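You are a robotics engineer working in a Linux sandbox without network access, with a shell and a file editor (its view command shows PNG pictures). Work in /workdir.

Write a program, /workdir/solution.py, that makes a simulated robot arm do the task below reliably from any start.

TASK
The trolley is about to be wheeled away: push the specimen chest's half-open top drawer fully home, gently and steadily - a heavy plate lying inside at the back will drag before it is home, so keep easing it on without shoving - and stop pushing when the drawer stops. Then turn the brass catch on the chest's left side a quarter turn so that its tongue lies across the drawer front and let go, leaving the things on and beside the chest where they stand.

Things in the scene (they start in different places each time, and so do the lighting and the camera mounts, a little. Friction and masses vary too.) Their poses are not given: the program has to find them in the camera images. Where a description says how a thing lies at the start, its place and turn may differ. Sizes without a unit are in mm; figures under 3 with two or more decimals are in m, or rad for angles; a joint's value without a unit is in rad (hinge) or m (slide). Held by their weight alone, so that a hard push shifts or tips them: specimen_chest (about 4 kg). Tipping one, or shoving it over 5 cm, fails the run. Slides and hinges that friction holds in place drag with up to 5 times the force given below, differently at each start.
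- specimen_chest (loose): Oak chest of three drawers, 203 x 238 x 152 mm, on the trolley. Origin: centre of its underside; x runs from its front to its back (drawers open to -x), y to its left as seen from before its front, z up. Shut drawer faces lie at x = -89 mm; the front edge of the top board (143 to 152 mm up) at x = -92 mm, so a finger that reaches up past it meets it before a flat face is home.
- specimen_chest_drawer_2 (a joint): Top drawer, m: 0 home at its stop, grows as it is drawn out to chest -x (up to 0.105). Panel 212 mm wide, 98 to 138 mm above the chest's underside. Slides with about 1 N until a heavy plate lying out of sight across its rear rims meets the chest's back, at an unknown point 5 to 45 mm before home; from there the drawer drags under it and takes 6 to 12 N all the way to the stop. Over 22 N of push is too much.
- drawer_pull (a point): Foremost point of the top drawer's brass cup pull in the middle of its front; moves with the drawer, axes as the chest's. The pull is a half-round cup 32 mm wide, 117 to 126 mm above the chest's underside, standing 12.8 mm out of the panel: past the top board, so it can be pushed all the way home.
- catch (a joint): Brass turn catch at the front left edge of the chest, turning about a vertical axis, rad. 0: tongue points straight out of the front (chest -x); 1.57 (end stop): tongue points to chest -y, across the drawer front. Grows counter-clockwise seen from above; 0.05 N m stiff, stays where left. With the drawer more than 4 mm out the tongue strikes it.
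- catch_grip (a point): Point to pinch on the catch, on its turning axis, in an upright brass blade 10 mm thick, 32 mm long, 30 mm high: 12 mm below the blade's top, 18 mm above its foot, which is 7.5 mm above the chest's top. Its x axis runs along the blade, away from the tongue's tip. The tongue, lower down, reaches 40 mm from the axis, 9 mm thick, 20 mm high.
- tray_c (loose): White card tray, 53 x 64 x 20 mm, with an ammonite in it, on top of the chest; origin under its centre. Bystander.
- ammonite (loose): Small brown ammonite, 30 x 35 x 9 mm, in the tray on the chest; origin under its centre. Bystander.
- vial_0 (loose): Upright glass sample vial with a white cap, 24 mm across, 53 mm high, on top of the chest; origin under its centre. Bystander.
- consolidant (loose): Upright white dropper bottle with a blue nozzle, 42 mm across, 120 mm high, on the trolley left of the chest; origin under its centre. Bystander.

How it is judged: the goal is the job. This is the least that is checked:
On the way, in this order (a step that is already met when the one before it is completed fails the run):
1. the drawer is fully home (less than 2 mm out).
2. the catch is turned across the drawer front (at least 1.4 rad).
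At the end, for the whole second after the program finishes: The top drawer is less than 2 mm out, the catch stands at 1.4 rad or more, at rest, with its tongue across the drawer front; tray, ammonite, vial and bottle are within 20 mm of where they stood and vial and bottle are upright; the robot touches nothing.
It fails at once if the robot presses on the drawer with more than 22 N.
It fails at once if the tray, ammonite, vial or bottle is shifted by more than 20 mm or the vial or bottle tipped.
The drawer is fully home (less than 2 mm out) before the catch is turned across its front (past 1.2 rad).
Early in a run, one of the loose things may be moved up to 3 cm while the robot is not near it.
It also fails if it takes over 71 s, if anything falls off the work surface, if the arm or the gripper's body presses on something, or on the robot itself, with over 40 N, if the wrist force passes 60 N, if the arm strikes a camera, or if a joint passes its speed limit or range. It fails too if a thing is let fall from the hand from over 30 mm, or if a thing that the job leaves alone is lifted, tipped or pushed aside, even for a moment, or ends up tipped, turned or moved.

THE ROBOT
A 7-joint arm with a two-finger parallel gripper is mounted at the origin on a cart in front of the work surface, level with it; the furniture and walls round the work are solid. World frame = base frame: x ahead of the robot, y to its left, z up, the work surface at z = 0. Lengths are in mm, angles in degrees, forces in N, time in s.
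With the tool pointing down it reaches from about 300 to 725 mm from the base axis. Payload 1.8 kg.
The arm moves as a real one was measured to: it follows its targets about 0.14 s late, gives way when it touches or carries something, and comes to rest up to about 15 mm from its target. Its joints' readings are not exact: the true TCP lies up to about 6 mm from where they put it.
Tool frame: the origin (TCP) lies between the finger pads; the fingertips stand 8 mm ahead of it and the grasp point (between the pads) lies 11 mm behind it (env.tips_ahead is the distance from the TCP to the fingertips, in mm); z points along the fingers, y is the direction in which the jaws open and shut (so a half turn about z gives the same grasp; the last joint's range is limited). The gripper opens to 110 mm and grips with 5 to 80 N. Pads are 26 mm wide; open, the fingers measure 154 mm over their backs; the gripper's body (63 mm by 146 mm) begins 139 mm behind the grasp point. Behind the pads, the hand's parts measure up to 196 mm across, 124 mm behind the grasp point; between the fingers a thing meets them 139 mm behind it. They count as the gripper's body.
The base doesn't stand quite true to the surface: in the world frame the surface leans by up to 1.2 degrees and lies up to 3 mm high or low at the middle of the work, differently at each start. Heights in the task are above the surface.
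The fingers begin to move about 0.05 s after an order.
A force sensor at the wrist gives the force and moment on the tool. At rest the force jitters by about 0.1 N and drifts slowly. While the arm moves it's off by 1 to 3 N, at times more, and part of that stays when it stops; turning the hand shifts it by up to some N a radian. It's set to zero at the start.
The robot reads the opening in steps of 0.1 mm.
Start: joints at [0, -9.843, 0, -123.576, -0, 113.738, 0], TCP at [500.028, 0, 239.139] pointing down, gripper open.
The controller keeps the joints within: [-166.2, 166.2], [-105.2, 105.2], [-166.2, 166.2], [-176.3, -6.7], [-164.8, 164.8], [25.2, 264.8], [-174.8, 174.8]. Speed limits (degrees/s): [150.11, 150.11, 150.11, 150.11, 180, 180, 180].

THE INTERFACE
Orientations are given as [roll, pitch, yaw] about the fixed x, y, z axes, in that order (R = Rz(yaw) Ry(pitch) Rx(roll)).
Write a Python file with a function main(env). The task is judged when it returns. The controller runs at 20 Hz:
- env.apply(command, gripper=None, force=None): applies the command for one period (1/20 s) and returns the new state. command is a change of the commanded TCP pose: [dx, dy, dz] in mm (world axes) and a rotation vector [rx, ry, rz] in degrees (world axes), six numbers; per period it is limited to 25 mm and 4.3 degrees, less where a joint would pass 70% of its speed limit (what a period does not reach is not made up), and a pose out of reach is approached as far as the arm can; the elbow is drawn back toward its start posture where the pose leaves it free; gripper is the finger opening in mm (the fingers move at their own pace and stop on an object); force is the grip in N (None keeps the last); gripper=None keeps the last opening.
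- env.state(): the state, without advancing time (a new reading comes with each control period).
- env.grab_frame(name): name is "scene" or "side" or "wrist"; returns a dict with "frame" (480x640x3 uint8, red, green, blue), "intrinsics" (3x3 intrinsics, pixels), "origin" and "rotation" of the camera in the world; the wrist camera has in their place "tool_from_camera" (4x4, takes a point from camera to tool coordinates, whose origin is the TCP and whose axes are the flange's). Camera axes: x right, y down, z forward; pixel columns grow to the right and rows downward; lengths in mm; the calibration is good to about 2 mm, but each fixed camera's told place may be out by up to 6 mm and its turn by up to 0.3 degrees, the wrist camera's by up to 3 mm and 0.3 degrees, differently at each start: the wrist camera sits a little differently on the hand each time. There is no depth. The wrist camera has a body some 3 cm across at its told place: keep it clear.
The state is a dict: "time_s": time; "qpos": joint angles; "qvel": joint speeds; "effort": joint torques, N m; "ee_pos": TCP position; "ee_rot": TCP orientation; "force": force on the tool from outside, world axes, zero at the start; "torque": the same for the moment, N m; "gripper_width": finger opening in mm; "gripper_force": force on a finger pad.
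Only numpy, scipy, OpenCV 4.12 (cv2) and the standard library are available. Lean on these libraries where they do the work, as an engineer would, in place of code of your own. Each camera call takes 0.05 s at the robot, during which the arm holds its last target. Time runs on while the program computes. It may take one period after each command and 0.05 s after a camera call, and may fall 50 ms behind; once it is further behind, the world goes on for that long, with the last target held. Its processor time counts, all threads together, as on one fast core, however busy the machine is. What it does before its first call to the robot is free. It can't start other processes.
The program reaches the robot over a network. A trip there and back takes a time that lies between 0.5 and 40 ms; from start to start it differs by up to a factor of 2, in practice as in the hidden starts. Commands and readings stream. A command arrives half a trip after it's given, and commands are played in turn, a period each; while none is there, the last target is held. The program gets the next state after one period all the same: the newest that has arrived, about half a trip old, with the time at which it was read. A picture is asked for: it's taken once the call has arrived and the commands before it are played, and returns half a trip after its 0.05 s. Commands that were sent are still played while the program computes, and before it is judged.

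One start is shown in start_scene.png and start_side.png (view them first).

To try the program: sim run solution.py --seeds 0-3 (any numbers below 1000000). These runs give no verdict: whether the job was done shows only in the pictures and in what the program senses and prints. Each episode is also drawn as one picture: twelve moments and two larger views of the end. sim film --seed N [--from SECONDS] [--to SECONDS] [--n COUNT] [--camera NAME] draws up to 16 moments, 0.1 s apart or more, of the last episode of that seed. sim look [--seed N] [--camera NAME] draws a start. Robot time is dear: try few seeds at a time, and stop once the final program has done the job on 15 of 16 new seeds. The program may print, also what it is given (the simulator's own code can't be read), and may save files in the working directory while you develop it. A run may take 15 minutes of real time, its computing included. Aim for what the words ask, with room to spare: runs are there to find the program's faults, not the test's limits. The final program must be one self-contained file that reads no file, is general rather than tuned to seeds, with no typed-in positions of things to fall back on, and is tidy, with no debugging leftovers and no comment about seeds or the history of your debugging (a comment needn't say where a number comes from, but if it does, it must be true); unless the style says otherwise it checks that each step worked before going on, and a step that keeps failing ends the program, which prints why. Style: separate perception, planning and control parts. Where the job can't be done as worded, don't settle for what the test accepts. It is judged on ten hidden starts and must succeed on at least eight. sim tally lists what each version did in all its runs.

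View /workdir/start_scene.png

View /workdir/start_side.png

```bash
cd /workdir; ls -la; sim --help; nproc; python3 -c "import cv2,scipy,numpy;print(cv2.__version__,scipy.__version__,numpy.__version__)"
```

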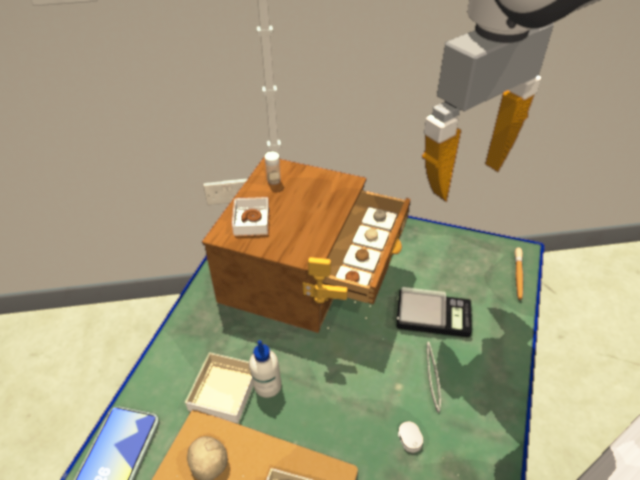

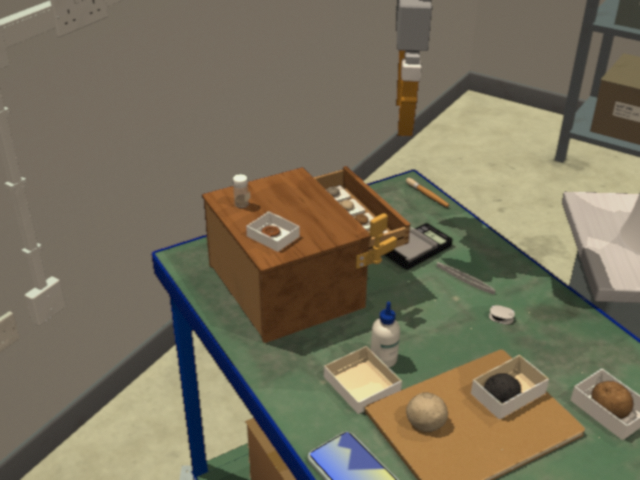

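```text
total 660
drwxr-xr-x  3 agent agent   4096 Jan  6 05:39 .
drwxr-xr-x 23 root  root    4096 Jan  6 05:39 ..
drwxr-xr-x  2 agent agent   4096 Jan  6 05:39 pics
-rw-r--r--  1 agent agent 291657 Jan  1  1970 start_scene.png
-rw-r--r--  1 agent agent 365511 Jan  1  1970 start_side.png
usage: sim [-h] {run,look,film,tally} ...

positional arguments:
  {run,look,film,tally}

options:
  -h, --help            show this help message and exit
4
4.12.0 1.16.1 2.3.5
```

```bash
cd /workdir; sim run --help; sim look --help; sim film --help; mkdir -p data; cat > cap.py <<'E'
import numpy as np, pickle, time, os
def main(env):
    d={n:env.grab_frame(n) for n in ("scene","side","wrist")}
    d['state']=env.state()
    print(d['state'], env.tips_ahead, [a for a in dir(env) if not a.startswith('_')])
    for n in ("scene","side","wrist"):
        print(n,{k:np.round(v,3).tolist() for k,v in d[n].items() if k!='frame'})
    pickle.dump(d,open('/workdir/data/s_%d.pkl'%time.time_ns(),'wb'))
E
time sim run cap.py --seeds 0-3; ls data pics
```

```text
usage: sim run [-h] [--seeds SEEDS] [--film] program

positional arguments:
  program

options:
  -h, --help     show this help message and exit
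  --seeds SEEDS
  --film
usage: sim look [-h] [--seed SEED] [--camera CAMERA]

options:
  -h, --help       show this help message and exit
  --seed SEED
  --camera CAMERA
usage: sim film [-h] [--seed SEED] [--from START] [--to STOP] [--n N]
                [--camera CAMERA]

options:
  -h, --help       show this help message and exit
  --seed SEED
  --from START
  --to STOP
  --n N
  --camera CAMERA
seed 0: ran (1.46 s)
  peaks (forces smoothed over 0.04 s; joint_speed as a share of its limit): {'wrist_N': 0.02, 'joint_speed': 0.0}
  printed:
    {'time_s': 0.1583, 'qpos': array([-6.56177806e-05, -9.76804805e+00,  1.84445761e-04, -1.23534863e+02,
           -1.70433642e-04,  1.13743158e+02,  3.95516363e-06]), 'qvel': array([ 0.03109416,  0.0202525 ,  0.09771808,  0.033783  , -0.06621775,
           -0.06853145,  0.11047582]), 'effort': array([-3.20201005e-01, -2.71832647e+01, -4.82395513e-01,  2.51908626e+01,
            7.10773684e-01,  2.70651406e+00,  2.39924695e-02]), 'ee_pos': array([5.00233886e+02, 1.41483804e-04, 2.38825056e+02]), 'ee_rot': array([1.79999813e+02, 2.36561662e-02, 1.80808887e-04]), 'force': array([-0.09585754,  0.08445869, -0.11745543]), 'torque': array([-0.00120763, -0.00196958,  0.0006539 ]), 'gripper_force': 0.0, 'gripper_width': 110.448} 8.0 ['Unreachable', 'apply', 'grab_frame', 'state', 'tips_ahead']
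    scene {'intrinsics': [[574.872, 0.0, 314.133], [0.0, 574.872, 248.071], [0.0, 0.0, 1.0]], 'origin': [120.75, 551.704, 771.278], 'rotation': [-137.041, 1.592, -129.457]}
    side {'intrinsics': [[817.923, 0.0, 317.172], [0.0, 817.923, 241.562], [0.0, 0.0, 1.0]], 'origin': [589.626, 1264.328, 904.306], 'rotation': [-125.745, 0.575, -179.354]}
    wrist {'intrinsics': [[496.51, 0.0, 317.378], [0.0, 496.51, 246.497], [0.0, 0.0, 1.0]], 'tool_from_camera': [[0.0, -0.972, -0.234, 77.785], [1.0, 0.0, -0.0, 4.291], [0.0, -0.234, 0.972, -214.32], [0.0, 0.0, 0.0, 1.0]]}
seed 1: ran (1.46 s)
  peaks (forces smoothed over 0.04 s; joint_speed as a share of its limit): {'wrist_N': 0.02, 'joint_speed': 0.0}
  printed:
    {'time_s': 0.1583, 'qpos': array([-2.17018961e-04, -9.76862977e+00,  2.34398035e-06, -1.23534838e+02,
           -1.23675296e-04,  1.13743579e+02,  2.24644290e-04]), 'qvel': array([-0.17761959, -0.14820751, -0.01592159, -0.11479013,  0.12733616,
           -0.1396362 , -0.01950479]), 'effort': array([-1.49464685e-03, -2.66340671e+01, -1.17703314e-01,  2.53155528e+01,
            7.41939544e-01,  2.70576237e+00, -1.06452021e-02]), 'ee_pos': array([ 5.00237522e+02, -2.47112664e-03,  2.38830984e+02]), 'ee_rot': array([ 1.79999886e+02,  2.26289457e-02, -3.89556298e-04]), 'force': array([ 0.00160685,  0.14900466, -0.02641204]), 'torque': array([-0.0011127 ,  0.00253466,  0.0048623 ]), 'gripper_force': 0.0, 'gripper_width': 110.448} 8.0 ['Unreachable', 'apply', 'grab_frame', 'state', 'tips_ahead']
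    scene {'intrinsics': [[574.872, 0.0, 314.133], [0.0, 574.872, 248.071], [0.0, 0.0, 1.0]], 'origin': [149.419, 579.495, 774.456], 'rotation': [-137.034, -0.348, -126.127]}
    side {'intrinsics': [[817.923, 0.0, 317.172], [0.0, 817.923, 241.562], [0.0, 0.0, 1.0]], 'origin': [622.013, 1280.32, 911.663], 'rotation': [-125.893, -0.596, 179.729]}
    wrist {'intrinsics': [[496.51, 0.0, 317.378], [0.0, 496.51, 246.497], [0.0, 0.0, 1.0]], 'tool_from_camera': [[0.0, -0.972, -0.234, 77.785], [1.0, 0.0, -0.0, 4.294], [0.0, -0.234, 0.972, -214.322], [0.0, 0.0, 0.0, 1.0]]}
seed 2: ran (1.46 s)
  peaks (forces smoothed over 0.04 s; joint_speed as a share of its limit): {'wrist_N': 0.03, 'joint_speed': 0.0}
  printed:
    {'time_s': 0.1583, 'qpos': array([ 4.65425272e-04, -9.76868787e+00, -7.07672564e-04, -1.23535084e+02,
            1.95376582e-04,  1.13743445e+02, -3.19734059e-04]), 'qvel': array([-0.00686774,  0.05678097,  0.00313175, -0.16497835, -0.16178272,
           -0.16880734, -0.08169135]), 'effort': array([-3.64963849e-01, -2.72036814e+01, -5.63032693e-01,  2.51850497e+01,
            7.12121375e-01,  2.68510166e+00,  8.62476273e-04]), 'ee_pos': array([ 5.00235016e+02, -8.86700809e-04,  2.38829253e+02]), 'ee_rot': array([-1.79999701e+02,  2.29514538e-02,  9.12878025e-06]), 'force': array([-0.16743772,  0.09262169,  0.05987666]), 'torque': array([-0.00550797, -0.00756499, -0.00205574]), 'gripper_force': 0.0, 'gripper_width': 110.448} 8.0 ['Unreachable', 'apply', 'grab_frame', 'state', 'tips_ahead']
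    scene {'intrinsics': [[574.872, 0.0, 314.133], [0.0, 574.872, 248.071], [0.0, 0.0, 1.0]], 'origin': [113.091, 549.224, 775.609], 'rotation': [-136.994, 0.755, -127.082]}
    side {'intrinsics': [[817.923, 0.0, 317.172], [0.0, 817.923, 241.562], [0.0, 0.0, 1.0]], 'origin': [608.757, 1261.57, 922.194], 'rotation': [-126.988, 1.361, -179.647]}
    wrist {'intrinsics': [[496.51, 0.0, 317.378], [0.0, 496.51, 246.497], [0.0, 0.0, 1.0]], 'tool_from_camera': [[0.0, -0.972, -0.234, 77.784], [1.0, 0.0, -0.0, 4.296], [0.0, -0.234, 0.972, -214.324], [0.0, 0.0, 0.0, 1.0]]}
seed 3: ran (1.46 s)
  peaks (forces smoothed over 0.04 s; joint_speed as a share of its limit): {'wrist_N': 0.03, 'joint_speed': 0.0}
  printed:
    {'time_s': 0.1583, 'qpos': array([-5.38681786e-05, -9.76875038e+00,  1.78559417e-04, -1.23535363e+02,
           -2.62984277e-04,  1.13743203e+02, -1.11569677e-04]), 'qvel': array([-0.03466155,  0.02869055, -0.10057697,  0.08033149,  0.02680916,
           -0.04865353,  0.05189253]), 'effort': array([-1.73530100e-01, -2.77201420e+01, -3.02614705e-01,  2.50779803e+01,
            7.43221169e-01,  2.60868429e+00, -1.56668851e-02]), 'ee_pos': array([ 5.00231642e+02, -2.50879938e-04,  2.38827131e+02]), 'ee_rot': array([1.79999729e+02, 2.34094860e-02, 3.39547037e-04]), 'force': array([-0.10582035,  0.17671794,  0.06089212]), 'torque': array([ 1.06721342e-03,  7.91763950e-03, -7.55729387e-05]), 'gripper_force': 0.0, 'gripper_width': 110.448} 8.0 ['Unreachable', 'apply', 'grab_frame', 'state', 'tips_ahead']
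    scene {'intrinsics': [[574.872, 0.0, 314.133], [0.0, 574.872, 248.071], [0.0, 0.0, 1.0]], 'origin': [110.049, 567.199, 767.129], 'rotation': [-135.977, -0.057, -125.285]}
    side {'intrinsics': [[817.923, 0.0, 317.172], [0.0, 817.923, 241.562], [0.0, 0.0, 1.0]], 'origin': [570.943, 1266.595, 907.732], 'rotation': [-126.722, -0.099, -177.317]}
    wrist {'intrinsics': [[496.51, 0.0, 317.378], [0.0, 496.51, 246.497], [0.0, 0.0, 1.0]], 'tool_from_camera': [[0.0, -0.972, -0.234, 77.784], [1.0, 0.0, -0.0, 4.292], [0.0, -0.234, 0.972, -214.322], [0.0, 0.0, 0.0, 1.0]]}
4 run
data:
s_1799213963884968852.pkl
s_1799213963921693938.pkl
s_1799213964029361365.pkl
s_1799213964078878411.pkl

pics:

real	0m5.706s
user	0m0.021s
sys	0m0.009s
```

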